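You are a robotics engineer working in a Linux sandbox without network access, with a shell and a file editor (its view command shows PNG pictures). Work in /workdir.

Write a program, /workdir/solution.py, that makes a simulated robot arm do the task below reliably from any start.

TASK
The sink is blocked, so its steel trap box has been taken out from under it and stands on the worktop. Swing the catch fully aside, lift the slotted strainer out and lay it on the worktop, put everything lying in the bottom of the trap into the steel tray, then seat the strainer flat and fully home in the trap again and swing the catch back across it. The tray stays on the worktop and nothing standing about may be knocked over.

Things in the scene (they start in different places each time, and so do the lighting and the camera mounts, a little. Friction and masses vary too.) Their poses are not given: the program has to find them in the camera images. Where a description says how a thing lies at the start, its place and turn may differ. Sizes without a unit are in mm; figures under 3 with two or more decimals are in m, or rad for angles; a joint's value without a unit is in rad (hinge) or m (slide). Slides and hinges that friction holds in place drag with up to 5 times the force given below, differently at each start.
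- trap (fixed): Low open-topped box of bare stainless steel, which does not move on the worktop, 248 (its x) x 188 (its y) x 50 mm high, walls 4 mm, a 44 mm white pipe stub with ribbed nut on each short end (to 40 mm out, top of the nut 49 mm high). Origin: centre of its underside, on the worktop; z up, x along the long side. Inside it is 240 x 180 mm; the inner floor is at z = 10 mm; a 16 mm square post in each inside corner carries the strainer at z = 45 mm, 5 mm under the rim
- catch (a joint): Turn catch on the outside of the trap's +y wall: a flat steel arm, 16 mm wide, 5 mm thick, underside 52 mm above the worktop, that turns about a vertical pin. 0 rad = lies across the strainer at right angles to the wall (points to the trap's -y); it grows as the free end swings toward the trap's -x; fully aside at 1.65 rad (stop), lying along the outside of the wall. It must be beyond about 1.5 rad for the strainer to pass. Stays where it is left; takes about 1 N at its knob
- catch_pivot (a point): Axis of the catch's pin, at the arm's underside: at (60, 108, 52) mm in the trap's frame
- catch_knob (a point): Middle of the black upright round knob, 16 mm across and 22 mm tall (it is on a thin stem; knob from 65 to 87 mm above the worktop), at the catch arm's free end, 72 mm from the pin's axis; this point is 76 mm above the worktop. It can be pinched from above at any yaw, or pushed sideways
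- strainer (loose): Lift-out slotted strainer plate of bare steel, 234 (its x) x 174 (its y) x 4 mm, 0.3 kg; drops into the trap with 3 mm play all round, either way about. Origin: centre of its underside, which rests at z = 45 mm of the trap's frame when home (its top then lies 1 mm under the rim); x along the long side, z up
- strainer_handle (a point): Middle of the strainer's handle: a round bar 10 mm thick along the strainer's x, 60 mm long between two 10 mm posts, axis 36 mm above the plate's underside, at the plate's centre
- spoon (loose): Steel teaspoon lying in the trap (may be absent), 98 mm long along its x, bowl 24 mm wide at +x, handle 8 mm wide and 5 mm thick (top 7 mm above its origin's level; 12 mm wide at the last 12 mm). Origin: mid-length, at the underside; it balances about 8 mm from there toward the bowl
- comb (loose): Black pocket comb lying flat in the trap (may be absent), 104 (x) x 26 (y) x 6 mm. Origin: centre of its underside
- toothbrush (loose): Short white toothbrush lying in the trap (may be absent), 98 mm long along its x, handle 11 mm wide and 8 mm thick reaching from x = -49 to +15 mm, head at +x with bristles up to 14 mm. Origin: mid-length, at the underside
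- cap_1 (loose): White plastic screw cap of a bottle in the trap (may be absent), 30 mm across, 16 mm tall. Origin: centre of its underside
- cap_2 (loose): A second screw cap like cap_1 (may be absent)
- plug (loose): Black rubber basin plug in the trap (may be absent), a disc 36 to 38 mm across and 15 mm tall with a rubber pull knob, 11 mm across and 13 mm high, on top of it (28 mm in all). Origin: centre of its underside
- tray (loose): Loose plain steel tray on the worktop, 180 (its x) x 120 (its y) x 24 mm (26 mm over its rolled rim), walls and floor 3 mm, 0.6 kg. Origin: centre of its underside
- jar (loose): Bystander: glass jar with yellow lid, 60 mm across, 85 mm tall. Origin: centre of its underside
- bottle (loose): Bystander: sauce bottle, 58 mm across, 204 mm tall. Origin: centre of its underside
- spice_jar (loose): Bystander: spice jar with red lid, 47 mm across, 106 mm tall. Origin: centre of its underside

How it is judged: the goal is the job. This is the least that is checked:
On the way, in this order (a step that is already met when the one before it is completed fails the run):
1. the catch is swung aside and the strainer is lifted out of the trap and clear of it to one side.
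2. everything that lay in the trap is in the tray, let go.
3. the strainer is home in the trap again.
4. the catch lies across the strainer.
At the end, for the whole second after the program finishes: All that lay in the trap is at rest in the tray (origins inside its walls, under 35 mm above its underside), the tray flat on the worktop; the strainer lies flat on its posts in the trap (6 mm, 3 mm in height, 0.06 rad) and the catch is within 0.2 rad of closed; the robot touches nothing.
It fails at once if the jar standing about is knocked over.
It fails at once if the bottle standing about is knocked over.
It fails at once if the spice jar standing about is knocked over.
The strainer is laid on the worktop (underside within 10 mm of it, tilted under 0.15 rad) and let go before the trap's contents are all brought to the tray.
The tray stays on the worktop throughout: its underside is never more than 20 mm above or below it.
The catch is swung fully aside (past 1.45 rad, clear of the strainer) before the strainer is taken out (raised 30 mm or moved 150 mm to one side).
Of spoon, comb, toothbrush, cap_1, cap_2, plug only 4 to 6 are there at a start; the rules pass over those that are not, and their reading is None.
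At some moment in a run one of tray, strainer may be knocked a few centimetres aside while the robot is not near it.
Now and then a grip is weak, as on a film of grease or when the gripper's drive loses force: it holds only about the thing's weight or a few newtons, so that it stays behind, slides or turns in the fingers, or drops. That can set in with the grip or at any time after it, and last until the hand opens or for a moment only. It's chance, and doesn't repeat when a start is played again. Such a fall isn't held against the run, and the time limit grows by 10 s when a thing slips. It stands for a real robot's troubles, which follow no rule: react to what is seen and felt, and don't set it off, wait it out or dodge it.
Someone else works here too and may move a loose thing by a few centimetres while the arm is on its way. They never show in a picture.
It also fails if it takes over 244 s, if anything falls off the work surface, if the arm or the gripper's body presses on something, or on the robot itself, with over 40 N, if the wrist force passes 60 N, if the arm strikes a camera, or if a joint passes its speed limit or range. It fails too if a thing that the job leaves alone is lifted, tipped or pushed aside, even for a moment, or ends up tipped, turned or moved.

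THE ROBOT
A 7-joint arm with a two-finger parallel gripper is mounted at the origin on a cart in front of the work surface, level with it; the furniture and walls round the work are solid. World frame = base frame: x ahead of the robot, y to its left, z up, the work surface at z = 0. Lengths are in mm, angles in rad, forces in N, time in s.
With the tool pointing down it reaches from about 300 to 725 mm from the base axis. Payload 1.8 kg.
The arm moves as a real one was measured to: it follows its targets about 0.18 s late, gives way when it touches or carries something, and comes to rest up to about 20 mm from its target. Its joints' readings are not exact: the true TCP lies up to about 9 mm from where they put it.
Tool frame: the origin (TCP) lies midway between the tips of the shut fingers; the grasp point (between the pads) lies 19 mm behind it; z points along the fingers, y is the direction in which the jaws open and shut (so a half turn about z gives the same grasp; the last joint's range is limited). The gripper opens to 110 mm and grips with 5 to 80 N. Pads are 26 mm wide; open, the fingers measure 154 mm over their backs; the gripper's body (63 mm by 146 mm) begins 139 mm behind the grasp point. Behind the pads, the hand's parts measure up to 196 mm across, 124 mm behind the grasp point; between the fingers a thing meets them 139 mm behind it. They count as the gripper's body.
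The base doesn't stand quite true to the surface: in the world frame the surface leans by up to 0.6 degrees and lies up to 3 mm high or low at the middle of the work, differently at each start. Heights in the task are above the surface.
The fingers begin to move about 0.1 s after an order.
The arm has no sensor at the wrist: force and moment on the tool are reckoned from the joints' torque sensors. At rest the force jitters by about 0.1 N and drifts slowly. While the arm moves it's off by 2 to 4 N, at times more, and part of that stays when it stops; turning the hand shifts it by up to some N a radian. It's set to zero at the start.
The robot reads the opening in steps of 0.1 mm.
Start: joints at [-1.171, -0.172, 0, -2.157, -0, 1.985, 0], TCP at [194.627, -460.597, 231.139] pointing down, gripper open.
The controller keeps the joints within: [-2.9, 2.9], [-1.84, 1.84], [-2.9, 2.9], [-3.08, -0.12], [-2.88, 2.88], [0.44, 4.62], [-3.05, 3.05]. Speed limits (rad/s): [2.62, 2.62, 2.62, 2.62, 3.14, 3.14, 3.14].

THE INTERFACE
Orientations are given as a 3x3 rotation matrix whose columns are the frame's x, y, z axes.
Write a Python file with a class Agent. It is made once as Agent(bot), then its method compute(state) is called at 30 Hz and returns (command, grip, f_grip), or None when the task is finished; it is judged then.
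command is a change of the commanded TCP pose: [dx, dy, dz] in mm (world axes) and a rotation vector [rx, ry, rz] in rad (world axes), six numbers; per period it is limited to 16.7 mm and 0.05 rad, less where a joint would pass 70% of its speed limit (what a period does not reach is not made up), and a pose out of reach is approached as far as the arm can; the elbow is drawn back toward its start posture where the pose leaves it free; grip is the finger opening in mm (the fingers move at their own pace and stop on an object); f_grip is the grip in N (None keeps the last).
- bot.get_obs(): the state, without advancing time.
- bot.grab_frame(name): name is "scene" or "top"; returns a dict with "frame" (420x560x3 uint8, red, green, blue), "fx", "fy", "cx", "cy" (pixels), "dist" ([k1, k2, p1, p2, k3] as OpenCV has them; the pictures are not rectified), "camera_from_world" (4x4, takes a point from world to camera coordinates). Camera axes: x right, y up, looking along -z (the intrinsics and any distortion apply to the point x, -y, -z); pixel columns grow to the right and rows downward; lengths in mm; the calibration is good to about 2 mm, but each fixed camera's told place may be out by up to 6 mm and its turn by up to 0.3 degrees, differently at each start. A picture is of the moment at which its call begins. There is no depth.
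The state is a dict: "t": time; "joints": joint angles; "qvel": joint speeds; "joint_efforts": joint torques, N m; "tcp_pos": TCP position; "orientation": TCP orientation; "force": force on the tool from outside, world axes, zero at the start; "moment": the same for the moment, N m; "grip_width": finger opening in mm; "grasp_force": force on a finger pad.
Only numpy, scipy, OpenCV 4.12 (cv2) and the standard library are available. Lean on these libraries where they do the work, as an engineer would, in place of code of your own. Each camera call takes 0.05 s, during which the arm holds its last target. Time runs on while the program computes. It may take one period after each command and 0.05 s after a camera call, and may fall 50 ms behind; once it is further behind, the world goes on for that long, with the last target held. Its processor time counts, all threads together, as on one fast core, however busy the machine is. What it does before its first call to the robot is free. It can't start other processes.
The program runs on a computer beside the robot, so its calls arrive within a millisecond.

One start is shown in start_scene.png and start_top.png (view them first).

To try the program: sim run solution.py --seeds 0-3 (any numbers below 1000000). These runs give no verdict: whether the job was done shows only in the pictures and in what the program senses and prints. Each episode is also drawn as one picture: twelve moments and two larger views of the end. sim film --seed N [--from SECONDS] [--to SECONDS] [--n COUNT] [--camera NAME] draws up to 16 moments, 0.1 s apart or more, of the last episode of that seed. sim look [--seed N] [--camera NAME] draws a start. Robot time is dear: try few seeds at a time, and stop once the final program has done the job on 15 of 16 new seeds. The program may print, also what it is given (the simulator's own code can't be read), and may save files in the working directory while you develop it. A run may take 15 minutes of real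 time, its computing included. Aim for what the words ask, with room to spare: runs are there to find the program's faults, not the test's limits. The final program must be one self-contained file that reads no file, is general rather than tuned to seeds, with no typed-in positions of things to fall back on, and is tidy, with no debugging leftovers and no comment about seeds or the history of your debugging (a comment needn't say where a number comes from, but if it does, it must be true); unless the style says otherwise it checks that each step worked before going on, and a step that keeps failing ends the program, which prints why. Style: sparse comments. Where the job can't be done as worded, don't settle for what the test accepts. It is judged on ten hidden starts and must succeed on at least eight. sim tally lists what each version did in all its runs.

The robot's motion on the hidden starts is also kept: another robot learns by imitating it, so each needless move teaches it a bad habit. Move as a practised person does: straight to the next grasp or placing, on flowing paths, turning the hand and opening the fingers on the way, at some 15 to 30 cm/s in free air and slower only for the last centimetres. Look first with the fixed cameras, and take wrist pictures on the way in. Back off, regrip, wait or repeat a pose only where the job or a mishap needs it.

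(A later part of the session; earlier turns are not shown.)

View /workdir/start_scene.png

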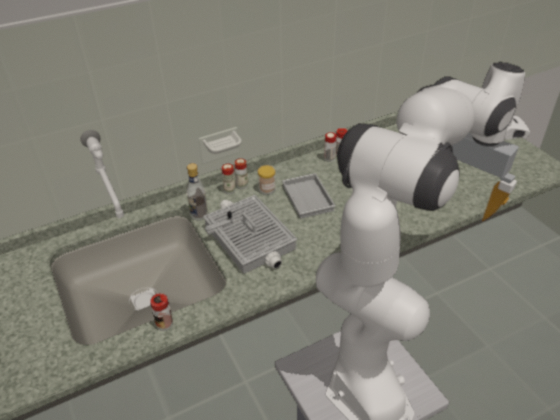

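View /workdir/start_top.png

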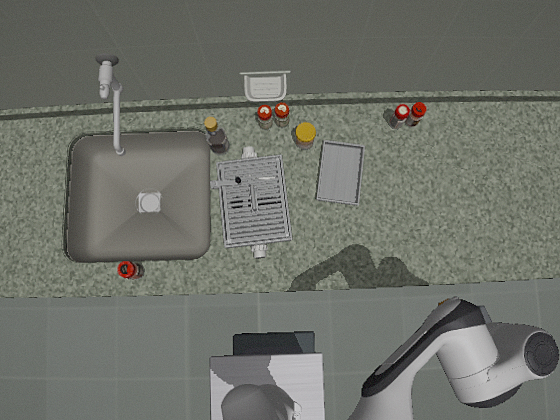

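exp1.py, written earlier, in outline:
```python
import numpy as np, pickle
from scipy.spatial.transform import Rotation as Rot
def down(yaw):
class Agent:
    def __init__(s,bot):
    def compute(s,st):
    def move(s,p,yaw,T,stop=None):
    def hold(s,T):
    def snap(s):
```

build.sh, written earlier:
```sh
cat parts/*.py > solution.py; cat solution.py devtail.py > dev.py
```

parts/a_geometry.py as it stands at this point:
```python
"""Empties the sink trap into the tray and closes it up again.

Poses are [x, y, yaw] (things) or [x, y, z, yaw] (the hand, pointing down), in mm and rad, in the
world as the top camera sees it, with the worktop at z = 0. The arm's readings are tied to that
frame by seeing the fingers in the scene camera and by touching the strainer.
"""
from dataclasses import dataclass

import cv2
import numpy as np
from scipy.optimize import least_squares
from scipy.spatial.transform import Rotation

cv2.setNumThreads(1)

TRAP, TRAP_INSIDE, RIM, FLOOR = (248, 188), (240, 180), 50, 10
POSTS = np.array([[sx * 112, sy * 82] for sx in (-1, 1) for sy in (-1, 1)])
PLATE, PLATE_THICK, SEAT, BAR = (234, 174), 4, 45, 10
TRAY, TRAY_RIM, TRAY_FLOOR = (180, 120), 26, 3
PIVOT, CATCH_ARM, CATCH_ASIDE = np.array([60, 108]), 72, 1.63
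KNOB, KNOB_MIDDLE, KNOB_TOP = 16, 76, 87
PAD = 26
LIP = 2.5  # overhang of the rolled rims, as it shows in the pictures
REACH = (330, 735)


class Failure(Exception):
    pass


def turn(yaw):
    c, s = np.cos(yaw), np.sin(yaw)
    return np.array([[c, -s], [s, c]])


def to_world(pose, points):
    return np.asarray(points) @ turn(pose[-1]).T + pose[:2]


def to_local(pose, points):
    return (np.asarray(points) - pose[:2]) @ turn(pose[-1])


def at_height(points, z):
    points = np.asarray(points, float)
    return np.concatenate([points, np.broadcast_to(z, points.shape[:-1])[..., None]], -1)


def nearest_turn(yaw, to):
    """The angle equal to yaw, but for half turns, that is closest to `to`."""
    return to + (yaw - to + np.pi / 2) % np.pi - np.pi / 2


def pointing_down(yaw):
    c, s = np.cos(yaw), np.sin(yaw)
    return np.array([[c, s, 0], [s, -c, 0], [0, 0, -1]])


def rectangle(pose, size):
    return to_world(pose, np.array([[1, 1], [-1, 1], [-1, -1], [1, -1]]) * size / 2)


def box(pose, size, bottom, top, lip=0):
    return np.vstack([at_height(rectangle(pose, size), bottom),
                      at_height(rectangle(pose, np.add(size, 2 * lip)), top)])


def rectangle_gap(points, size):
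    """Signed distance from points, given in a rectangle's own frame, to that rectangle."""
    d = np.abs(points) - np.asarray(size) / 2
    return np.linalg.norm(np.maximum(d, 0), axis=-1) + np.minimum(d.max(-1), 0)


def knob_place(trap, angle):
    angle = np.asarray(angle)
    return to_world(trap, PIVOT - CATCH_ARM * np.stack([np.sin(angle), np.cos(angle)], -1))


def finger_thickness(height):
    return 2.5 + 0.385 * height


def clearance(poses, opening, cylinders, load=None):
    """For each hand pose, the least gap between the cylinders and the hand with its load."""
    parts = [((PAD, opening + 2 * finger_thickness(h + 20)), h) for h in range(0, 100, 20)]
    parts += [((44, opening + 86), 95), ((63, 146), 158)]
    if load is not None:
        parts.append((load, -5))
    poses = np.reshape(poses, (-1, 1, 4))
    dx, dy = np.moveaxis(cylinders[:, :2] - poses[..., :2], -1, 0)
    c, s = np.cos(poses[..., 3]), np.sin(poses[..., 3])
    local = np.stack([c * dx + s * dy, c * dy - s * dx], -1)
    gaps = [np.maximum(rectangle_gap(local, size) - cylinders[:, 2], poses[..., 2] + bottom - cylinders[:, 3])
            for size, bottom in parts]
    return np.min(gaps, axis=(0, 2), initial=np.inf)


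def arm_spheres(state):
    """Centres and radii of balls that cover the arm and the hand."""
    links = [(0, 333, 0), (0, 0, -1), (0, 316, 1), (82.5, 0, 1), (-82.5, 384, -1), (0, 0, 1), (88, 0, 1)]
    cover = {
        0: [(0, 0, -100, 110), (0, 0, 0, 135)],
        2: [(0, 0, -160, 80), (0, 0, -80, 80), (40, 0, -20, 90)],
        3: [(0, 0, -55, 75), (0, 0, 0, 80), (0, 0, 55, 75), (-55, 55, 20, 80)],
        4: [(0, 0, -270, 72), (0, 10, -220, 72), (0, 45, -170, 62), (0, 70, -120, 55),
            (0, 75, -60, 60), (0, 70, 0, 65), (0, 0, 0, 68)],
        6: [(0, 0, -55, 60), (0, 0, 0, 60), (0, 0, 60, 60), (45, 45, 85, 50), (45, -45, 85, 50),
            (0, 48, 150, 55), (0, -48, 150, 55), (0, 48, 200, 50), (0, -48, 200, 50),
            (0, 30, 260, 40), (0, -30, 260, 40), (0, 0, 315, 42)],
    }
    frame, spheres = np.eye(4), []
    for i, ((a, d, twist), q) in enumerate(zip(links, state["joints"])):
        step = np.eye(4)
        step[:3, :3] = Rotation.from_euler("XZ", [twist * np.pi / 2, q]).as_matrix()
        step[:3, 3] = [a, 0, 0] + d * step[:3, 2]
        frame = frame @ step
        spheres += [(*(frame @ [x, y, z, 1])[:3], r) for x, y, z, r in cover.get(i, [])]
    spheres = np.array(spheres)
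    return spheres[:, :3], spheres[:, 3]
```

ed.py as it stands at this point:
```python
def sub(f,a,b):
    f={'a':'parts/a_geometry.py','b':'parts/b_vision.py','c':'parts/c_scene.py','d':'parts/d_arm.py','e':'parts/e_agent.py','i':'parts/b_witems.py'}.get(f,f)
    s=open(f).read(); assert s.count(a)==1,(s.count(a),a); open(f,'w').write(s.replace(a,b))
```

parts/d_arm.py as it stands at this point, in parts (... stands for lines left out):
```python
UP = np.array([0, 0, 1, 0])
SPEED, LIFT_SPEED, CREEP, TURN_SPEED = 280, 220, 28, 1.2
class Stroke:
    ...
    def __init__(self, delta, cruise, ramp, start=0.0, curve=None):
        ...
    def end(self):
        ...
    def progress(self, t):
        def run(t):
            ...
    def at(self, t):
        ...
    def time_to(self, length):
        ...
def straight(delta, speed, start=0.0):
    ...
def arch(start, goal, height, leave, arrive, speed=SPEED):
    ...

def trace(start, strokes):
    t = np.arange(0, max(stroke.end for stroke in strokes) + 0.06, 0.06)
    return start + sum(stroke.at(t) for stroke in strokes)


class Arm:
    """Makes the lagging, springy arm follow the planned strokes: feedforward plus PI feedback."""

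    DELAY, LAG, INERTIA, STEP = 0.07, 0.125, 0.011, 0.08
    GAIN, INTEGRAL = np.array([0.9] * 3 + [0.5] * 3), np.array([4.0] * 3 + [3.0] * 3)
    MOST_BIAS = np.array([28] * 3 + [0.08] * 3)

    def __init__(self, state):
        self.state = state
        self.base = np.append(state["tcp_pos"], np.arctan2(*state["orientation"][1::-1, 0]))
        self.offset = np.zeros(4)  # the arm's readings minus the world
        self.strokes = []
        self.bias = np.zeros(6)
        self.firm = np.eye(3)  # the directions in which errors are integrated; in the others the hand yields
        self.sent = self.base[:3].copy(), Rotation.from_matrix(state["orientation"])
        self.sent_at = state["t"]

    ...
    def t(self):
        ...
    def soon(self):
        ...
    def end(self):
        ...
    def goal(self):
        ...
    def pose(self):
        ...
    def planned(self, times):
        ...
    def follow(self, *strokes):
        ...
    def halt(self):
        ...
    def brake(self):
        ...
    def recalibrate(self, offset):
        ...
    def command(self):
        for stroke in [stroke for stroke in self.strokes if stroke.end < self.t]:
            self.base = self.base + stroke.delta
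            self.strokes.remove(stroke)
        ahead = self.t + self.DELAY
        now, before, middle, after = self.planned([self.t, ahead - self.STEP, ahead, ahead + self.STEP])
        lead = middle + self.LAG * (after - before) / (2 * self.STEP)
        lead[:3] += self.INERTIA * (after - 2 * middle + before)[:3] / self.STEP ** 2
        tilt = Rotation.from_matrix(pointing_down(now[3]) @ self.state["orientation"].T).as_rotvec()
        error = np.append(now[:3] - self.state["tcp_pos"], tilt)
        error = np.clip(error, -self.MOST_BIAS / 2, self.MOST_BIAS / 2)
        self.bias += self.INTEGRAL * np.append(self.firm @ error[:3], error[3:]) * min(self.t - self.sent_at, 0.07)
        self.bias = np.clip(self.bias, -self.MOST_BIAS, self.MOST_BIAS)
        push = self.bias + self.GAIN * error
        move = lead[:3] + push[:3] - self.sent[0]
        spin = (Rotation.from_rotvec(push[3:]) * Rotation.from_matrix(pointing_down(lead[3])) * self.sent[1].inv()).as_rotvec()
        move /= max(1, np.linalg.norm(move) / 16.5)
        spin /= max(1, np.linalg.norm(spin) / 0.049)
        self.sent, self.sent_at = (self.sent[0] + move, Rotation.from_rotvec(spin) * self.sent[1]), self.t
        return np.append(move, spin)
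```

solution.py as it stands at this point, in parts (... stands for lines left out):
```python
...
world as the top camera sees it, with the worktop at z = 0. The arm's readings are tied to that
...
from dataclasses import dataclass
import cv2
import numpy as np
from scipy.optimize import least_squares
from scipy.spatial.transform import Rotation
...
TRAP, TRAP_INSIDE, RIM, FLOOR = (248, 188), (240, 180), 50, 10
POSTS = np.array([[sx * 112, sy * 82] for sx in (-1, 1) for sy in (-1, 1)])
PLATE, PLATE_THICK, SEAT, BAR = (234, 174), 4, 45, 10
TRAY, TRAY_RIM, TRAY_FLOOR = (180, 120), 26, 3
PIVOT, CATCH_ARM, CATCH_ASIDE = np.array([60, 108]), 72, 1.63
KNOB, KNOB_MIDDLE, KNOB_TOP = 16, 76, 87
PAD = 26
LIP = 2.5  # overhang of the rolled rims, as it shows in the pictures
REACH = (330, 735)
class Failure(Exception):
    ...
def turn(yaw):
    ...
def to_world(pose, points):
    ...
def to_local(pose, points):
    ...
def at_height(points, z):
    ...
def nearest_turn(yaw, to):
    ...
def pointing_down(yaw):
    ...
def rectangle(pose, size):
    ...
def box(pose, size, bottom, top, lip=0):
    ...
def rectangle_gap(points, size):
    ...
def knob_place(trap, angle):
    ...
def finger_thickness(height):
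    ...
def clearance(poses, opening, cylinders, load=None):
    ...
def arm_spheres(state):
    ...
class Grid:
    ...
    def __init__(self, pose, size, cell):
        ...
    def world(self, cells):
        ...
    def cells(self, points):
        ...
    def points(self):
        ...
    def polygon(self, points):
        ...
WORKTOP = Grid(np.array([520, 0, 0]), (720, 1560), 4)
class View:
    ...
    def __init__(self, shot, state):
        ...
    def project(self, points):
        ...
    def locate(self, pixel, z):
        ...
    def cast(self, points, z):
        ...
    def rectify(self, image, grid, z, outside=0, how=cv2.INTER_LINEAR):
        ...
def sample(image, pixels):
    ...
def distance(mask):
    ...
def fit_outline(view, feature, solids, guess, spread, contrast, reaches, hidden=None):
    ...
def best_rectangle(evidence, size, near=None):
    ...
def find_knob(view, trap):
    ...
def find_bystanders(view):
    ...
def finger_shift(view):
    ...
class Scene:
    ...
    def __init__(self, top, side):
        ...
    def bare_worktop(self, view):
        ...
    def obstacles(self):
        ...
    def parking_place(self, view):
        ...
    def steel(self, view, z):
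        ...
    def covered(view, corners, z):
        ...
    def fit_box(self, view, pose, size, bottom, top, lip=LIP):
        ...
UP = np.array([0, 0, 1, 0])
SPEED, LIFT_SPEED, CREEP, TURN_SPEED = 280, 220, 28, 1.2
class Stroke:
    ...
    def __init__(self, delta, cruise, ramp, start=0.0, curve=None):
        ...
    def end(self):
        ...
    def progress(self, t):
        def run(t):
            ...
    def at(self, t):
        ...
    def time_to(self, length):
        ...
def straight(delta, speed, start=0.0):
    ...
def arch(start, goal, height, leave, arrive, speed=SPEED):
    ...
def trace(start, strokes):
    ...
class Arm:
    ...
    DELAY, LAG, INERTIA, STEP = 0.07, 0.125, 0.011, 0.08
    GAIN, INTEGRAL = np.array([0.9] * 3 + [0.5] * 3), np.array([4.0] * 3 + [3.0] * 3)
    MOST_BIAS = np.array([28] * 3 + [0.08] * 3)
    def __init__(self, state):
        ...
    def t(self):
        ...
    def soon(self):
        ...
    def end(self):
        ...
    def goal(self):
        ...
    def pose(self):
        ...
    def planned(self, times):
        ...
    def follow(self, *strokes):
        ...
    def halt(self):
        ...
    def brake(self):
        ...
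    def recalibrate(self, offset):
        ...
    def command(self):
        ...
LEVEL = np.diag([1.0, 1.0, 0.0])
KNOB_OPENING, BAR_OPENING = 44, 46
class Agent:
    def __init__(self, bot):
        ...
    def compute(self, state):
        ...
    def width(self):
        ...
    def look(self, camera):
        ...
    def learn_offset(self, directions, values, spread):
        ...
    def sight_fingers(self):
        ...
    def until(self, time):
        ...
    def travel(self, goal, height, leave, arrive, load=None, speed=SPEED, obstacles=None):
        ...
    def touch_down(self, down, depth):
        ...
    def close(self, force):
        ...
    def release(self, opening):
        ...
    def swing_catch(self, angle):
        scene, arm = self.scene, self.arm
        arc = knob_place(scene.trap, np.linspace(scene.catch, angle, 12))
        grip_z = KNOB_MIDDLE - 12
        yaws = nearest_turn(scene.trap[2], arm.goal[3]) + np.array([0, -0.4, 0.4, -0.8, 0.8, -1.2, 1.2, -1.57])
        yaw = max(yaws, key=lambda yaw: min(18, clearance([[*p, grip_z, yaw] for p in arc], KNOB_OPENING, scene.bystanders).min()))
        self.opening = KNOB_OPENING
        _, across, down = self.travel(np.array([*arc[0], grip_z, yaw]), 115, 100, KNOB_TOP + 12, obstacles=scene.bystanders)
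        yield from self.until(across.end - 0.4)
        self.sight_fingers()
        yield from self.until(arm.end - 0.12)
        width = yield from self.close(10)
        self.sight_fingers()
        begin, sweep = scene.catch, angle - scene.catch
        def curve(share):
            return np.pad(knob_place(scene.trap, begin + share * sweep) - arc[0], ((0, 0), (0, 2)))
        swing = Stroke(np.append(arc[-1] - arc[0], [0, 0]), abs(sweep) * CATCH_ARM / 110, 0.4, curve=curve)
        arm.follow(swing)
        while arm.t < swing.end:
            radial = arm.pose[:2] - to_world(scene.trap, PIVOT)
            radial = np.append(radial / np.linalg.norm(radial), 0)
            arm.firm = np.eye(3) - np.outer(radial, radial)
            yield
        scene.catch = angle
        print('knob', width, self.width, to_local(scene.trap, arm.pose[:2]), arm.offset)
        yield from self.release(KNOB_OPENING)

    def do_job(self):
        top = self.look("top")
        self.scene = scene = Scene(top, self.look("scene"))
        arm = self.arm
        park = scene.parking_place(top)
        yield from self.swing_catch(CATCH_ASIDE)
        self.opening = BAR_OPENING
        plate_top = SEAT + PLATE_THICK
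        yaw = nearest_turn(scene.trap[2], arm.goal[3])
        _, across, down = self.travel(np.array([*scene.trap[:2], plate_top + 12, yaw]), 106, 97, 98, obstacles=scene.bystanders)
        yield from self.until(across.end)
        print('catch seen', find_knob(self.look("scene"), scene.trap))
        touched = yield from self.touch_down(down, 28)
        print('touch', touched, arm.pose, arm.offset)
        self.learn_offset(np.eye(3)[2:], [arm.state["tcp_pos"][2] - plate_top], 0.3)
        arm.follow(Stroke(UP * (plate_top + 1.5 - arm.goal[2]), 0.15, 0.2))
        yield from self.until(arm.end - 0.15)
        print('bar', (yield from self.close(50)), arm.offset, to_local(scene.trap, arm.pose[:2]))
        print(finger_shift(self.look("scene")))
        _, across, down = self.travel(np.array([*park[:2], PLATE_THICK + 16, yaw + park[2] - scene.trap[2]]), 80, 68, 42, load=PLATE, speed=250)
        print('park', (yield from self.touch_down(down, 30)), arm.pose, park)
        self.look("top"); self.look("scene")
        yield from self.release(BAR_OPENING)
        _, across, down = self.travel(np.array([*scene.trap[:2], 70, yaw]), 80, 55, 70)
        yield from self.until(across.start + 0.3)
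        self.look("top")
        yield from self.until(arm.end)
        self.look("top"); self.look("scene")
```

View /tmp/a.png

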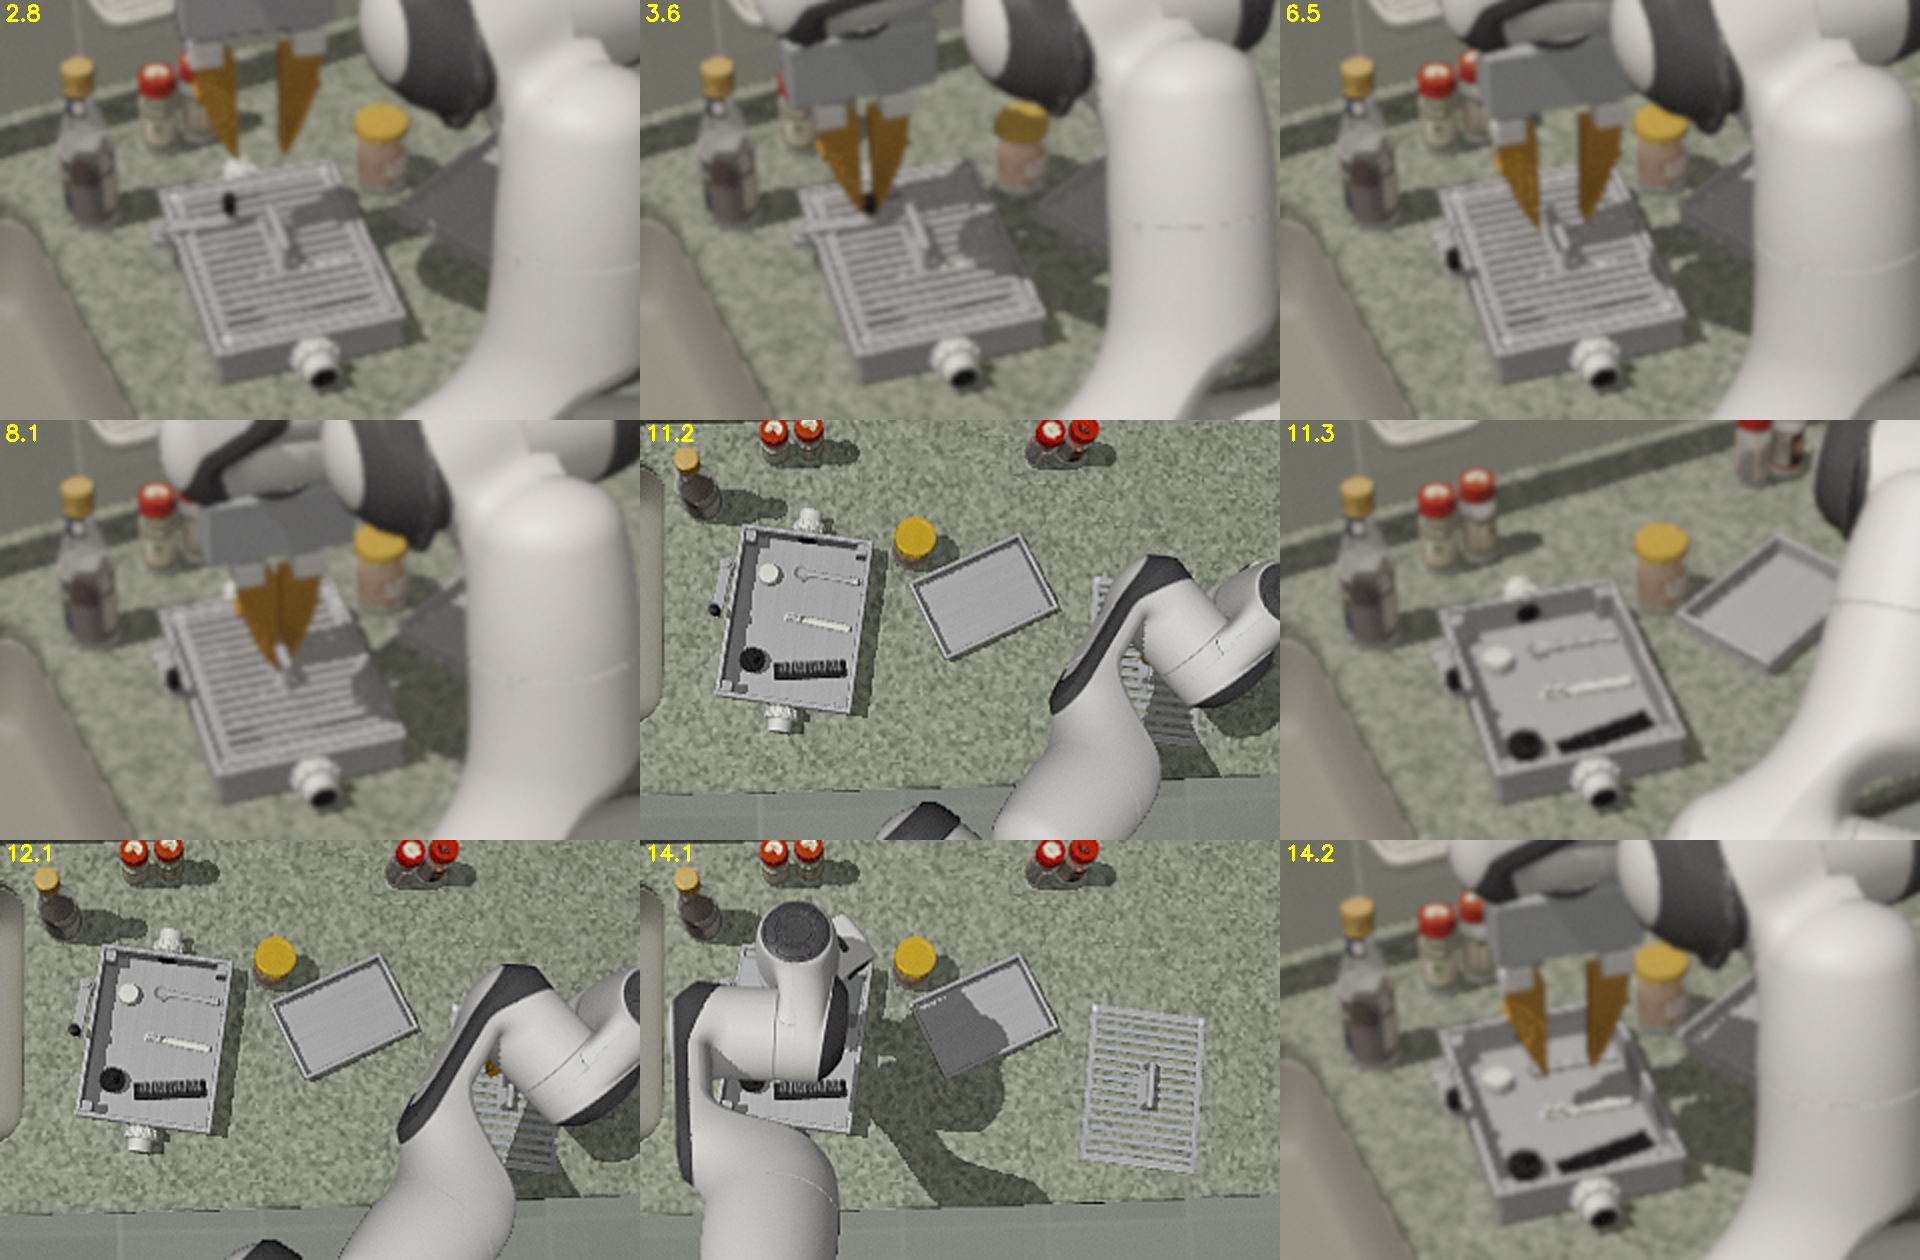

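```bash
cd /workdir; cat > model.py <<'E'
import numpy as np
from scipy.spatial.transform import Rotation as Rot
DH=[(0,.333,0),(0,0,-1),(0,.316,1),(.0825,0,1),(-.0825,.384,-1),(0,0,1),(.088,0,1)]
LK=[(0,4.97,(.0039,.0021,-.0476),(.70,.70,.009)),(1,.647,(-.003,-.0287,.0035),(.008,.028,.026)),(2,3.229,(.0275,.0393,-.0665),(.037,.036,.011)),(3,3.588,(-.0532,.1044,.0275),(.026,.0196,.028)),(4,1.226,(-.012,.041,-.0384),(.0355,.0295,.0086)),(5,1.667,(.06,-.014,-.0105),(.002,.0044,.0054)),(6,.736,(.0105,-.004,.0616),(.0125,.01,.0048)),(6,1.3,(0,0,.16),(.004,.002,.003))]
def frames(q):
    T=np.eye(4);o=[]
    for (a,d,al),t in zip(DH,q):
        ca,sa=(1,0) if al==0 else (0,al);c,s=np.cos(t),np.sin(t)
        T=T@np.array([[c,-s,0,a],[s*ca,c*ca,-sa,-d*sa],[s*sa,c*sa,ca,d*ca],[0,0,0,1]]);o.append(T)
    return np.array(o)
def jac(F,p,n=7):
    J=np.zeros((6,7));J[:3,:n]=np.cross(F[:n,:3,2],p-F[:n,:3,3]).T;J[3:,:n]=F[:n,:3,2].T;return J
def tip(F,l=.3483): return F[6,:3,3]+F[6,:3,2]*l
def mass(F):
    M=np.zeros((7,7))
    for i,m,c,I in LK:
        J=jac(F,F[i,:3,:3]@c+F[i,:3,3],i+1);R=F[i,:3,:3];M+=m*J[:3].T@J[:3]+J[3:].T@R@np.diag(I)@R.T@J[3:]
    return M
KQ=np.array([40,30,50,25,35,25,10.]);DQ=np.array([4,6,5,5,3,2,1.])
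E
cat > fit3.py <<'E'
import pickle
from model import *
from exp1 import down
from scipy.optimize import least_squares
from scipy.interpolate import CubicSpline
np.set_printoptions(precision=3,suppress=True,linewidth=200)
L,P=pickle.load(open('exp1.pkl','rb'))
t=np.array([l['t'] for l in L]);q=np.array([l['joints'] for l in L]);U=np.array([np.r_[l['cmd']/1e3,l['yaw']] for l in L])
sp=CubicSpline(t,q);v=sp(t,1);a=(sp(t+.03,1)-sp(t-.03,1))/.06
print('qvel noise',(v-np.array([l['qvel'] for l in L])).std(0))
ok=((t<12.3)|(t>15.7));ok[[0,-1]]=False;idx=np.nonzero(ok)[0]
Fs=[frames(x) for x in q];Ms=np.array([mass(F) for F in Fs])[idx];J=np.array([jac(F,tip(F)) for F in Fs])[idx]
X=np.array([tip(F) for F in Fs])[idx];Rm=Rot.from_matrix([F[6,:3,:3] for F in Fs])[idx];ax=np.array([F[6,:3,2] for F in Fs])[idx]
v=v[idx];a=a[idx];Jp=np.linalg.pinv(J)
def res(p,full=False):
    d,l,kx,kr,kq,dx,dr,dq,ar,vis=p[:10];fr=p[10:17];b=p[17:24]
    u=np.stack([np.interp(t[idx]-d,t,U[:,k]) for k in range(4)],1)
    e=np.c_[u[:,:3]-X,(Rot.from_matrix([down(y) for y in u[:,3]])*Rm.inv()).as_rotvec()]
    Jf=J.copy();Jf[:,:3]+=np.cross(J[:,3:],(ax*(l-.3483))[:,:,None],axis=1)
    K=np.einsum('nki,k,nkj->nij',Jf,[kx]*3+[kr]*3,Jf)+np.diag(KQ*kq);D=np.einsum('nki,k,nkj->nij',Jf,[dx]*3+[dr]*3,Jf)+np.diag(DQ*dq+vis)
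    tau=np.einsum('nij,nj->ni',Ms+ar*np.diag([1,1,1,1,.3,.3,.3]),a)+np.einsum('nij,nj->ni',D,v)+fr*np.tanh(v/.004)+b
    C=J@np.linalg.inv(K)
    r=(np.einsum('nij,nj->ni',C,tau)-e)*[1e3,1e3,1e3,300,300,300]
    stuck=np.sqrt(np.einsum('nij,nj->ni',C**2,(1-np.tanh(v/.004)**2)*.7**2))*[1e3,1e3,1e3,300,300,300]
    if full: print('zstiff',1/(C@J.transpose(0,2,1))[200].diagonal(),r[np.abs(v).min(1)>.004].std(0),r.std(0))
    return np.r_[(r/np.sqrt(1+stuck**2)).ravel(),(kx-750)/20,b*3]
r=least_squares(res,[.1,.107,750,15,1,37,2,1,.2,1]+[.7]*7+[0]*7,x_scale='jac',loss='soft_l1',diff_step=1e-3)
print(r.x[:10],r.x[10:17],r.x[17:],r.cost);res(r.x,True);np.save('p.npy',r.x)
E
python3 fit3.py
```

```text
qvel noise [0.002 0.001 0.002 0.001 0.001 0.002 0.003]
[  0.086   0.066 392.586   5.168   0.411  43.092   0.742   0.438   0.053   0.033] [0.798 1.103 0.267 0.822 0.309 0.145 0.194] [-0.603 -1.085 -0.257  0.782 -0.012  0.091 -0.033] 532.9062585856507
zstiff [150.073 221.407 456.945  37.806  20.525   8.68 ] [2.333 0.952 0.824 0.94  0.94  0.443] [3.88  2.029 1.326 1.914 1.514 2.481]
```

```bash
cd /workdir; cat > fit4.py <<'E'
import pickle,sys
from model import *
from exp1 import down
from scipy.optimize import least_squares
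from scipy.interpolate import CubicSpline,interp1d
np.set_printoptions(precision=3,suppress=True,linewidth=200)
def ik(q,p,R):
    for _ in range(4):
        F=frames(q);q=q+np.linalg.pinv(jac(F,tip(F)))@np.r_[p-tip(F),Rot.from_matrix(R@F[6,:3,:3].T).as_rotvec()]
    return q
dt=.005
def seg(L,U,a,b):
    t=np.array([l['t'] for l in L]);q=np.array([l['joints'] for l in L]);v=np.array([l['qvel'] for l in L])
    qd=np.array([ik(x,*u) for x,u in zip(q,U)]);Fs=[frames(x) for x in q]
    M=np.array([mass(F) for F in Fs]);J=np.array([jac(F,tip(F)) for F in Fs]);ax=np.array([F[6,:3,2] for F in Fs])
    out=[]
    for s in np.arange(a,b-1.9,1.5):
        T=s+np.arange(400)*dt;f=lambda y:interp1d(t,y,axis=0,fill_value='extrapolate')(T)
        out.append(dict(T=T,t=t,qd=qd,q=CubicSpline(t,q)(T),v=f(v),M=f(M)[::10],J=f(J)[::10],ax=f(ax)[::10]))
    return out
S=[]
L,_=pickle.load(open('exp1.pkl','rb'));U=[(l['cmd']/1e3,down(l['yaw'])) for l in L];S+=seg(L,U,.3,12.3)+seg(L,U,15.7,27.8)
L,_=pickle.load(open('logs/192971.pkl','rb'));t=np.array([l['t'] for l in L]);ref=CubicSpline(t,[l['ref'] for l in L]);U=[];sent=L[0]['tcp_pos']
for l in L:
    b,m,a=ref([l['t']-.01,l['t']+.07,min(l['t']+.15,t[-1])]);lead=m+.125*(a-b)/.16;lead[:3]+=.011*(a-2*m+b)[:3]/.0064
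    e=np.r_[np.clip(l['ref'][:3]-l['tcp_pos'],-14,14),Rot.from_matrix(down(l['ref'][3])@l['orientation'].T).as_rotvec()];p=l['bias']+e*np.array([.9]*3+[.5]*3)
    mv=lead[:3]+p[:3]-sent;sent=sent+mv/max(1,np.linalg.norm(mv)/16.5)
    U.append(((sent+[.7,-1.7,1.7])/1e3,Rot.from_rotvec(p[3:]+[-.003,-.001,0]).as_matrix()@down(lead[3])))
S+=seg(L,U,.3,2.4)+seg(L,U,5.3,7.3)+seg(L,U,11.9,14)+seg(L,U,12.1,14.1)
st=lambda k:np.array([s[k] for s in S]);Q,V,M,J,AX=map(st,('q','v','M','J','ax'))
def mats(p,M,J,AX):
    l,kx,kr,dx,dr=p[1:6];kq,dq,ar,fr,b=p[6:41].reshape(5,7)
    Jf=J.copy();Jf[...,:3,:]+=np.cross(J[...,3:,:],(AX*(l-.3483))[...,None],axis=-2)
    K=np.einsum('...ki,k,...kj->...ij',Jf,[kx]*3+[kr]*3,Jf)+np.diag(kq);D=np.einsum('...ki,k,...kj->...ij',Jf,[dx]*3+[dr]*3,Jf)+np.diag(dq)
    A=M+np.diag(ar)+dt*D
    return K,D,A,np.linalg.inv(A),fr,b
def step(q,v,qd,K,D,A,Ai,fr,b,f):
    mv=lambda A,x:(A@x[...,None])[...,0]
    v=v+dt*mv(Ai,mv(K,qd-q)-mv(D,v)-b+f)
    for i in list(range(7))*2:
        n=np.clip(f[...,i]-v[...,i]/(dt*Ai[...,i,i]),-fr[i],fr[i]);v=v+dt*Ai[...,i]*(n-f[...,i])[...,None];f[...,i]=n
    return q+dt*v,v
def res(p,full=False):
    K,D,A,Ai,fr,b=mats(p,M,J,AX)
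    QD=np.array([interp1d(s['t']+1/60,s['qd'],axis=0,fill_value='extrapolate')(s['T']-p[0]) for s in S])
    q,v=Q[:,0],V[:,0];f=np.zeros_like(q);r=[]
    for k in range(400):
        j=k//10
        if k%10==0:r.append(np.einsum('nij,nj->ni',J[:,j],q-Q[:,k])*[1e3,1e3,1e3,300,300,300])
        q,v=step(q,v,QD[:,k],K[:,j],D[:,j],A[:,j],Ai[:,j],fr,b,f)
    r=np.array(r);C=J[3,5]@np.linalg.inv(K[3,5])@J[3,5].T
    if full:print(np.sqrt((r**2).mean(0)),1/C.diagonal())
    return np.r_[r.ravel(),(1/C[2,2]-780)/2,(p-p0)/sc*2]
p0=np.r_[.08,.107,750,15,37,2,KQ,DQ,[.2]*7,[.8]*4+[.4]*3,[0]*7];sc=np.r_[.05,.1,300,10,30,2,KQ,DQ,[.3]*7,[.8]*7,[.5]*7]
if __name__=='__main__':
    lo=np.r_[0,-.1,[0.]*32,[-9]*7]
    r=least_squares(res,p0,x_scale=sc,bounds=(lo,np.inf),diff_step=None,max_nfev=18,jac=lambda p:(lambda r0:np.array([(res(p+d)-r0)/d.sum() for d in np.diag(sc*.003)]).T)(res(p)),loss='soft_l1')
    print(r.x[:6],'\n',r.x[6:].reshape(5,7));res(r.x,True);np.save('p.npy',r.x)
E
time OMP_NUM_THREADS=1 python3 fit4.py
```

```text
[  0.085   0.128 403.424  20.842  30.638   2.654] 
 [[60.262 49.086 64.917 37.03  50.936 37.71  11.802]
 [11.52   9.557  8.874  7.781  4.128  3.179  1.178]
 [ 0.702  0.375  0.268  0.129  0.062  0.19   0.038]
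 [ 0.624  1.497  0.592  1.31   1.189  0.898  0.647]
 [-0.582 -1.496  0.084  1.36  -0.044 -0.191 -0.066]]
[[0.774 0.766 0.416 0.385 0.295 0.392]
 [0.8   0.535 0.385 0.379 0.426 0.479]
 [0.447 0.297 0.446 0.198 0.382 0.385]
 [0.183 0.18  0.093 0.085 0.18  0.151]
 [0.24  0.116 0.149 0.084 0.11  0.07 ]
 [0.508 0.297 0.616 0.152 0.316 0.151]
 [0.182 0.541 0.035 0.021 0.117 0.57 ]
 [0.371 0.433 0.33  0.187 0.325 0.197]
 [0.051 0.302 0.016 0.074 0.124 0.155]
 [0.007 0.29  0.017 0.084 0.01  0.19 ]
 [0.009 0.382 0.013 0.061 0.008 0.195]
 [0.116 0.518 0.185 0.08  0.119 0.202]
 [1.088 0.532 0.567 0.321 0.566 0.303]
 [0.464 0.859 0.398 0.323 0.355 0.268]
 [0.695 0.7   0.368 0.483 0.482 0.33 ]
 [0.392 0.639 0.724 0.553 0.326 0.683]
 [0.74  1.088 0.632 0.688 0.278 0.23 ]
 [0.754 0.99  0.719 0.718 0.271 0.168]] [381.377 443.546 658.388 130.258  67.626  30.501]

real	1m3.094s
user	1m2.484s
sys	0m0.171s
```

```bash
cd /workdir; python3 - <<'E'
from ed import sub
sub('a','''def arm_spheres(state):
    """Centres and radii of balls that cover the arm and the hand."""
    links = [(0, 333, 0), (0, 0, -1), (0, 316, 1), (82.5, 0, 1), (-82.5, 384, -1), (0, 0, 1), (88, 0, 1)]
''','''def link_frames(joints):
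    links = [(0, 333, 0), (0, 0, -1), (0, 316, 1), (82.5, 0, 1), (-82.5, 384, -1), (0, 0, 1), (88, 0, 1)]
    frames = [np.eye(4)]
    for (a, d, twist), q in zip(links, joints):
        c, s, flat = np.cos(q), np.sin(q), 1 - abs(twist)
        frames.append(frames[-1] @ [[c, -s, 0, a], [s * flat, c * flat, -twist, -d * twist],
                                    [s * twist, c * twist, flat, d * flat], [0, 0, 0, 1]])
    return np.array(frames[1:])


def jacobian(frames, point):
    axes = frames[:, :3, 2]
    return np.hstack([np.cross(axes, point - frames[:, :3, 3]), axes]).T


def arm_spheres(state):
    """Centres and radii of balls that cover the arm and the hand."""
''')
sub('a','''    frame, spheres = np.eye(4), []
    for i, ((a, d, twist), q) in enumerate(zip(links, state["joints"])):
        step = np.eye(4)
        step[:3, :3] = Rotation.from_euler("XZ", [twist * np.pi / 2, q]).as_matrix()
        step[:3, 3] = [a, 0, 0] + d * step[:3, 2]
        frame = frame @ step
        spheres += [(*(frame @ [x, y, z, 1])[:3], r) for x, y, z, r in cover.get(i, [])]
    spheres = np.array(spheres)
''','''    frames = link_frames(state["joints"])
    spheres = np.array([(*(frames[i] @ [x, y, z, 1])[:3], r) for i in cover for x, y, z, r in cover[i]])
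''')
s=open('parts/d_arm.py').read()
a=s.index('    DELAY, LAG'); b=s.index('    def __init__(self, state)')
s=s[:a]+'''    # Fitted to recorded moves of the arm; in mm, rad, N and s.
    DELAY, STEP = 0.1, 0.05
    HAND_STIFFNESS, HAND_DAMPING = np.repeat([0.4, 21e3], 3), np.repeat([0.031, 2.65e3], 3)
    JOINT_STIFFNESS = np.array([60, 49, 65, 37, 51, 38, 12]) * 1e3
    JOINT_DAMPING = np.array([11.5, 9.6, 8.9, 7.8, 4.1, 3.2, 1.2]) * 1e3
    JOINT_FRICTION = np.array([0.62, 1.5, 0.6, 1.3, 1.2, 0.9, 0.65]) * 1e3
    INERTIA = np.array([0.013, 0.012, 0.012, 0, 0, 0])
    P = dict(kp=0.0, ki=2.0, kd=0.0, ff=0.8, v0=0.02, pull=2.0, kr=0.2, kir=2.0, mx=.013, mz=.012, d=0.1)
    MOST_BIAS = np.array([25] * 3 + [0.08] * 3)

'''+s[b:]
a=s.index('        ahead = self.t + self.DELAY'); b=s.index('        move /= max')
s=s[:a]+'''        P = self.P
        ahead = self.t + P['d']
        now, before, middle, after = self.planned([self.t, ahead - self.STEP, ahead, ahead + self.STEP])
        velocity = np.insert(after - before, 3, [0, 0]) / (2 * self.STEP)
        acceleration = np.insert(after - 2 * middle + before, 3, [0, 0]) / self.STEP ** 2
        tilt = Rotation.from_matrix(pointing_down(now[3]) @ self.state["orientation"].T).as_rotvec()
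        error = np.append(self.firm @ (now[:3] - self.state["tcp_pos"]), tilt)
        error = np.clip(error, -self.MOST_BIAS / 2, self.MOST_BIAS / 2)
        self.bias += np.repeat([P['ki'], P['kir']], 3) * error * min(self.t - self.sent_at, 0.07)
        self.bias = np.clip(self.bias, -self.MOST_BIAS, self.MOST_BIAS)

        frames = link_frames(self.state["joints"])
        tip, flange = jacobian(frames, self.state["tcp_pos"]), jacobian(frames, (frames[6] @ [0, 0, 128, 1])[:3])
        stiffness = flange.T * self.HAND_STIFFNESS @ flange + np.diag(self.JOINT_STIFFNESS)
        damping = flange.T * self.HAND_DAMPING @ flange + np.diag(self.JOINT_DAMPING)
        inverse = np.linalg.pinv(tip)
        friction = P['ff'] * self.JOINT_FRICTION * np.tanh(inverse @ (velocity + P['pull'] * error) / P['v0'])
        push = tip @ np.linalg.solve(stiffness, damping @ inverse @ velocity + friction)
        was = self.planned([self.t - 0.01])[0]
        slip = np.insert(now - was, 3, [0, 0]) / 0.01 - tip @ self.state["qvel"]
        push += np.array([P['mx'], P['mx'], P['mz'], 0, 0, 0]) * acceleration + self.bias + np.repeat([P['kp'], P['kr']], 3) * error + np.repeat([P['kd'], 0], 3) * slip

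        move = middle[:3] + push[:3] - self.sent[0]
        spin = (Rotation.from_rotvec(push[3:]) * Rotation.from_matrix(pointing_down(middle[3])) * self.sent[1].inv()).as_rotvec()
'''+s[b:]
open('parts/d_arm.py','w').write(s)
E
cat > plant.py <<'E'
import glob,sys
from model import *
exec(''.join(open(f).read() for f in ('parts/a_geometry.py','parts/d_arm.py')))
PP=np.load('p.npy');dt=1/180
def mats(p,M,J,ax):
    l,kx,kr,dx,dr=p[1:6];kq,dq,ar,fr,b=p[6:41].reshape(5,7)
    Jf=J.copy();Jf[:3]+=np.cross(J[3:],(ax*(l-.3483))[:,None],axis=0)
    K=Jf.T*np.repeat([kx,kr],3)@Jf+np.diag(kq);D=Jf.T*np.repeat([dx,dr],3)@Jf+np.diag(dq)
    return K,D,np.linalg.inv(M+np.diag(ar)+dt*D),fr,b
Q0=np.array([-1.171,-.172,0,-2.157,0,1.985,0])
class Plant:
    def __init__(s,seed):
        r=np.random.default_rng(seed);s.p=PP.copy()
        if seed: s.p[27:34]*=r.uniform(.7,1.3,7);s.p[34:41]+=r.normal(0,.4,7);s.p[6:27]*=r.uniform(.85,1.15,21)
        s.q=Q0.copy();s.v=np.zeros(7);s.qd=Q0.copy();s.f=np.zeros(7);s.buf=[Q0.copy()]*15;s.t=0;s.load=0
        F=frames(s.q);s.x=tip(F);s.R=F[6,:3,:3]
    def obs(s):
        F=frames(s.q);return dict(t=s.t,joints=s.q,qvel=s.v,tcp_pos=tip(F)*1e3,orientation=F[6,:3,:3])
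    def step(s,c,n=6):
        s.x=s.x+c[:3]/1e3;s.R=Rot.from_rotvec(c[3:]).as_matrix()@s.R;q0=s.qd
        for i in range(2):
            F=frames(s.qd);J=jac(F,tip(F));Ji=np.linalg.pinv(J)
            s.qd=s.qd+Ji@np.r_[s.x-tip(F),Rot.from_matrix(s.R@F[6,:3,:3].T).as_rotvec()]
            if i==0: n_=np.zeros(7);n_[2]=-s.qd[2];s.qd=s.qd+.02*(n_-Ji@J@n_)
        F=frames(s.q);J=jac(F,tip(F));K,D,Ai,fr,b=mats(s.p,mass(F),J,F[6,:3,2]);f=s.f;dg=Ai.diagonal()*dt;cols=Ai*dt
        for k in range(n):
            s.buf.append(q0+(s.qd-q0)*min(1,(k+1)/6));u=s.buf.pop(0)
            v=s.v+dt*Ai@(K@(u-s.q)-D@s.v-b+f-J[2]*s.load)
            for i in (0,1,2,3,4,5,6)*2:
                m=min(max(f[i]-v[i]/dg[i],-fr[i]),fr[i]);v+=cols[i]*(m-f[i]);f[i]=m
            s.v=v;s.q=s.q+dt*v
        s.t+=n*dt
def run(P,seed,verbose=False):
    r=np.random.default_rng(seed);pl=Plant(seed);a=Arm(pl.obs());a.P=dict(Arm.P,**P);E=[];W=[];U=[];ends=[]
    goals=[([620,0,64,-.1],115,100,99,0),([570,-40,50,-.1],106,97,98,0),([480,-560,5,-.2],80,68,42,3),([500,0,10,1.4],80,55,62,0),([560,-330,5,.3],80,62,40,0),([640,-70,10,1.5],80,40,62,0)]
    for g,h,l,ar,load in goals:
        pl.load=load;g=np.array(g,float)+r.normal(0,1,4)*[20,20,0,.1]
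        st=arch(a.goal,g+UP*10,h,l,ar);a.follow(*st);d=st[2];c=Stroke(-UP*10,10/CREEP,.25,d.end-.3-a.soon);a.follow(c);end=c.end
        while a.t<end+.25:
            u=a.command();U.append(u);pl.step(u);a.state=pl.obs();ref=a.planned([a.t])[0]
            E.append(np.r_[a.state['tcp_pos']-ref[:3],Rot.from_matrix(a.state['orientation']@pointing_down(ref[3]).T).as_rotvec()*120]);W.append(1 if a.t>d.end-.35 else .3)
            if abs(a.t-(end-.12))<.017:ends.append(E[-1])
    E=np.array(E);W=np.array(W);U=np.array(U)
    if verbose:print(seed,'max',np.abs(E).max(0),'late',np.abs(E[W==1]).max(0),'ends',np.abs(ends).max(0),'rough',np.diff(U[:,:3],2,axis=0).std().round(2))
    return ((E*W[:,None])**2).sum(1).mean()+.5*(np.diff(U[:,:3],2,axis=0)**2).sum(1).mean()+(np.diff(E,axis=0)**2).sum(1).mean()*4
def cost(P): return np.mean([run(P,s) for s in(0,1,2)])
if __name__=='__main__':
    np.set_printoptions(precision=1,suppress=True)
    from multiprocessing import Pool
    for s in range(3):print(run({},s,True))
    keys=list(Arm.P);m=np.array([Arm.P[k] for k in keys]);sd=np.array([.2,.8,.03,.15,.01,1.5,.2,.8,.003,.003,.015]);r=np.random.default_rng(0)
    with Pool(4) as p:
        for it in range(9):
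            X=m+sd*r.normal(size=(32,len(m)));X[:,4]=np.maximum(X[:,4],.004);c=np.array(p.map(cost,[dict(zip(keys,x)) for x in X]));b=X[np.argsort(c)[:8]];sd=.5*sd+.6*b.std(0);m=b.mean(0);print(np.sort(c)[:3],dict(zip(keys,m.round(4).tolist())),flush=True)
    for s in range(5):print(run(dict(zip(keys,m)),s,True))
E
time OMP_NUM_THREADS=1 OPENBLAS_NUM_THREADS=1 python3 plant.py
```

```text
0 max [ 5.1  6.  11.8  1.5  1.9  2.4] late [ 5.1  4.9 11.8  1.3  1.4  1.9] ends [4.9 1.8 4.2 0.6 0.4 0.8] rough 1.28
11.471730432248842
1 max [ 7.4  5.3 11.9  1.7  1.6  2.5] late [ 7.4  5.1 11.9  1.4  1.5  2.1] ends [7.3 2.6 4.9 0.5 0.4 1.2] rough 1.2
14.757878811135466
2 max [6.6 5.3 8.4 1.6 1.8 3.1] late [6.6 5.3 8.4 1.3 1.8 2.2] ends [3.6 1.8 3.6 0.6 0.4 0.6] rough 1.16
11.37856590118565
[ 7.1  9.4 10.1] {'kp': 0.0856, 'ki': 1.9943, 'kd': 0.0193, 'ff': 0.8325, 'v0': 0.0216, 'pull': 2.342, 'kr': 0.2065, 'kir': 1.8809, 'mx': 0.0141, 'mz': 0.0131, 'd': 0.1169}
[7.  7.7 8.4] {'kp': 0.1021, 'ki': 1.9642, 'kd': 0.0491, 'ff': 0.8793, 'v0': 0.0229, 'pull': 4.2433, 'kr': 0.0754, 'kir': 2.2602, 'mx': 0.0126, 'mz': 0.0138, 'd': 0.1132}
[6.5 7.  7.1] {'kp': 0.1355, 'ki': 2.1007, 'kd': 0.0614, 'ff': 0.8653, 'v0': 0.0234, 'pull': 4.7038, 'kr': 0.1094, 'kir': 1.9144, 'mx': 0.0123, 'mz': 0.0127, 'd': 0.1139}
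[6.1 6.5 6.6] {'kp': 0.2558, 'ki': 2.5304, 'kd': 0.07, 'ff': 0.9054, 'v0': 0.0276, 'pull': 5.4808, 'kr': 0.1981, 'kir': 1.86, 'mx': 0.0122, 'mz': 0.0128, 'd': 0.1151}
[5.7 5.9 5.9] {'kp': 0.29, 'ki': 2.6523, 'kd': 0.0792, 'ff': 0.8591, 'v0': 0.0275, 'pull': 6.7967, 'kr': 0.2283, 'kir': 2.3893, 'mx': 0.0123, 'mz': 0.0131, 'd': 0.1158}
[5.6 5.6 5.7] {'kp': 0.3141, 'ki': 2.3297, 'kd': 0.089, 'ff': 0.9179, 'v0': 0.0325, 'pull': 6.7351, 'kr': 0.157, 'kir': 2.5394, 'mx': 0.0123, 'mz': 0.0131, 'd': 0.1147}
[4.9 5.6 5.6] {'kp': 0.2959, 'ki': 2.4296, 'kd': 0.1054, 'ff': 0.9162, 'v0': 0.0387, 'pull': 5.8089, 'kr': 0.1669, 'kir': 2.3774, 'mx': 0.0119, 'mz': 0.0137, 'd': 0.1137}
[5.2 5.3 5.3] {'kp': 0.2541, 'ki': 2.2401, 'kd': 0.1065, 'ff': 0.9475, 'v0': 0.0411, 'pull': 6.2626, 'kr': 0.0954, 'kir': 2.4773, 'mx': 0.0114, 'mz': 0.0137, 'd': 0.1139}
[4.9 4.9 5.1] {'kp': 0.2983, 'ki': 1.8777, 'kd': 0.1031, 'ff': 0.9586, 'v0': 0.0431, 'pull': 6.4958, 'kr': 0.057, 'kir': 2.3235, 'mx': 0.0116, 'mz': 0.0135, 'd': 0.1134}
0 max [3.4 2.8 4.8 1.5 2.1 1.3] late [3.4 1.8 3.6 1.4 1.6 0.7] ends [1.4 0.6 1.5 0.7 0.5 0.5] rough 1.09
4.510054933064505
1 max [3.7 3.  7.9 1.7 1.9 1.3] late [3.7 1.8 3.1 1.5 1.3 0.9] ends [2.5 0.8 2.2 0.6 0.5 0.4] rough 0.98
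5.085306991363246
2 max [4.3 4.5 5.4 1.8 2.  1.4] late [4.2 2.4 2.9 1.3 1.5 1.4] ends [0.9 0.9 0.4 0.6 0.4 0.6] rough 0.97
4.575343396721165
3 max [3.  2.9 6.2 1.2 1.8 1.5] late [3.  2.5 5.1 1.2 1.3 1.5] ends [1.6 1.3 3.  0.8 0.5 0.5] rough 1.06
5.5770444314685985
4 max [3.3 3.5 6.4 1.4 1.8 1.3] late [3.3 2.1 3.5 1.4 1.8 1.1] ends [0.3 1.6 1.6 0.9 0.4 0.8] rough 0.9
4.322122330672041

real	6m22.986s
user	24m1.552s
sys	0m0.343s
```

```bash
cd /workdir; python3 - <<'E'
from ed import sub
s=open('parts/d_arm.py').read()
a=s.index('    # Fitted to recorded'); b=s.index('    def __init__(self, state)')
s=s[:a]+'''    # The arm's response, fitted to recorded moves; in mm, rad, N and s.
    DELAY = 0.113
    HAND_STIFFNESS, HAND_DAMPING = np.repeat([0.4, 21e3], 3), np.repeat([0.031, 2.65e3], 3)
    JOINT_STIFFNESS = np.array([60, 49, 65, 37, 51, 38, 12]) * 1e3
    JOINT_DAMPING = np.array([11.5, 9.6, 8.9, 7.8, 4.1, 3.2, 1.2]) * 1e3
    JOINT_FRICTION = np.array([0.57, 1.38, 0.55, 1.2, 1.1, 0.83, 0.6]) * 1e3
    MASS_OVER_STIFFNESS = np.array([0.012, 0.012, 0.0135, 0, 0, 0])

    STEP = 0.05
    KP, KI, KD = np.repeat([0.3, 0.1], 3), 2.2, np.repeat([0.1, 0], 3)
    MOST_BIAS = np.repeat([25, 0.08], 3)

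'''+s[b:]
a=s.index('        P = self.P'); b=s.index('        move = middle')
s=s[:a]+'''        ahead = self.t + self.DELAY
        was, now, before, middle, after = np.insert(self.planned(
            [self.t - 0.01, self.t, ahead - self.STEP, ahead, ahead + self.STEP]), 3, [[0], [0]], axis=1)
        velocity, acceleration = (after - before) / (2 * self.STEP), (after - 2 * middle + before) / self.STEP ** 2
        frames = link_frames(self.state["joints"])
        tip, flange = jacobian(frames, self.state["tcp_pos"]), jacobian(frames, (frames[6] @ [0, 0, 128, 1])[:3])

        tilt = Rotation.from_matrix(pointing_down(now[5]) @ self.state["orientation"].T).as_rotvec()
        error = np.append(self.firm @ (now[:3] - self.state["tcp_pos"]), tilt)
        error = np.clip(error, -self.MOST_BIAS / 2, self.MOST_BIAS / 2)
        self.bias = np.clip(self.bias + self.KI * error * min(self.t - self.sent_at, 0.07), -self.MOST_BIAS, self.MOST_BIAS)
        push = self.bias + self.KP * error + self.KD * ((now - was) / 0.01 - tip @ self.state["qvel"])

        stiffness = flange.T * self.HAND_STIFFNESS @ flange + np.diag(self.JOINT_STIFFNESS)
        damping = flange.T * self.HAND_DAMPING @ flange + np.diag(self.JOINT_DAMPING)
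        inverse = np.linalg.pinv(tip)
        drag = damping @ inverse @ velocity + self.JOINT_FRICTION * np.tanh(inverse @ (velocity + 6 * error) / 0.04)
        push += tip @ np.linalg.solve(stiffness, drag) + self.MASS_OVER_STIFFNESS * acceleration

'''+s[b:].replace('middle[3])','middle[5])')
s=s.replace('feedforward plus PI feedback','feedforward plus PID feedback').replace("the directions in which errors are integrated; in the others the hand yields","the directions in which errors are corrected; in the others the hand yields")
open('parts/d_arm.py','w').write(s)
sub('e',"""        print(finger_shift(self.look("scene")))
""","")
sub('e',"""        print('park', (""","""        yield from self.until(across.start + 0.25)
        self.look("scene")
        print('park', (""")
sub('e',"""        self.sight_fingers()
        begin""","""        begin""")
sub('e',"""        print('catch seen', find_knob(self.look("scene"), scene.trap))
""","""        self.sight_fingers()
""")
sub('e',"""        if seen:
""","""        print('sight', seen and seen[1] @ seen[0])
        if seen:
""")
sub('e',"""        yield from self.until(across.start + 0.3)
        self.look("top")
        yield from self.until(arm.end)
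        self.look("top"); self.look("scene")
""","""        yield from self.until(across.start + 0.3)
        self.look("top")
""")
E
sh build.sh; sim run dev.py --seeds 0,1,5,11 2>&1 | tail -50
```

```text
seed 0: ran (13.01 s, 0.14 s of it while the program computed)
  peaks (forces smoothed over 0.04 s; joint_speed as a share of its limit): {'wrist_N': 7.88, 'joint_speed': 0.31}
  printed:
    sight [-3.36  6.38 -7.16]
    knob 13.677000000000001 13.677000000000001 [-21.28 108.52] [ 6.61 -7.98  3.76  0.  ]
    sight [-4.87  6.33 -8.11]
    touch True [ 544.65 -118.73   51.49   -0.2 ] [ 8.15 -8.44  3.51  0.  ]
    bar 6.063000000000001 [ 5.68 -7.14  5.98  0.  ] [1.79 0.97]
    park True [ 480.61 -545.79    4.17   -0.2 ] [ 479.14 -546.3    -0.2 ]
    log 191857
seed 1: ran (12.89 s, 0.16 s of it while the program computed)
  peaks (forces smoothed over 0.04 s; joint_speed as a share of its limit): {'wrist_N': 8.61, 'joint_speed': 0.44}
  printed:
    sight [ -5.94   7.53 -10.15]
    knob 13.677000000000001 13.536000000000001 [-22.75 108.24] [10.54 -9.68  5.27  0.  ]
    sight [-6.2   6.92 -9.47]
    touch True [545.93 -58.9   47.38   0.18] [10.44 -9.35  5.25  0.  ]
    bar 6.063000000000001 [ 12.03 -10.14   3.64   0.  ] [-0.55  0.66]
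    park True [ 687.27 -296.65    5.46   -0.8 ] [ 686.46 -297.92   -0.8 ]
    log 190734
seed 5: ran (13.02 s, 0.16 s of it while the program computed)
  peaks (forces smoothed over 0.04 s; joint_speed as a share of its limit): {'wrist_N': 8.42, 'joint_speed': 0.3}
  printed:
    sight [ -8.08   1.84 -10.27]
    knob 13.677000000000001 13.677000000000001 [-24.45 107.65] [12.93 -3.9   5.52  0.  ]
    sight [ -9.33   1.78 -10.78]
    touch True [614.79 -28.76  47.1   -0.09] [14.15 -4.15  5.34  0.  ]
    bar 6.063000000000001 [16.2  -5.02  3.45  0.  ] [-0.39 -0.03]
    park True [ 471.47 -233.81    2.56   -0.09] [ 470.85 -234.4    -0.09]
    log 192640
seed 11: ran (13.91 s, 0.14 s of it while the program computed)
  peaks (forces smoothed over 0.04 s; joint_speed as a share of its limit): {'wrist_N': 39.1, 'joint_speed': 0.29}
  printed:
    sight None
    knob 10.434000000000001 0.42300000000000004 [-14.13 109.39] [0. 0. 0. 0.]
    sight None
    touch True [610.13 -43.43  50.24  -0.19] [0. 0. 0. 0.]
    bar 6.345000000000001 [0.   0.   1.23 0.  ] [ 0.74 -0.1 ]
    park True [ 473.99 -526.16    7.05   -0.19] [ 471.02 -525.72   -0.19]
    log 191548
seed 0 drawn, picture: /workdir/pics/film_30_0.png
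seed 1 drawn, picture: /workdir/pics/film_30_1.png
seed 5 drawn, picture: /workdir/pics/film_30_5.png
seed 11 drawn, picture: /workdir/pics/film_30_11.png
4 run
```

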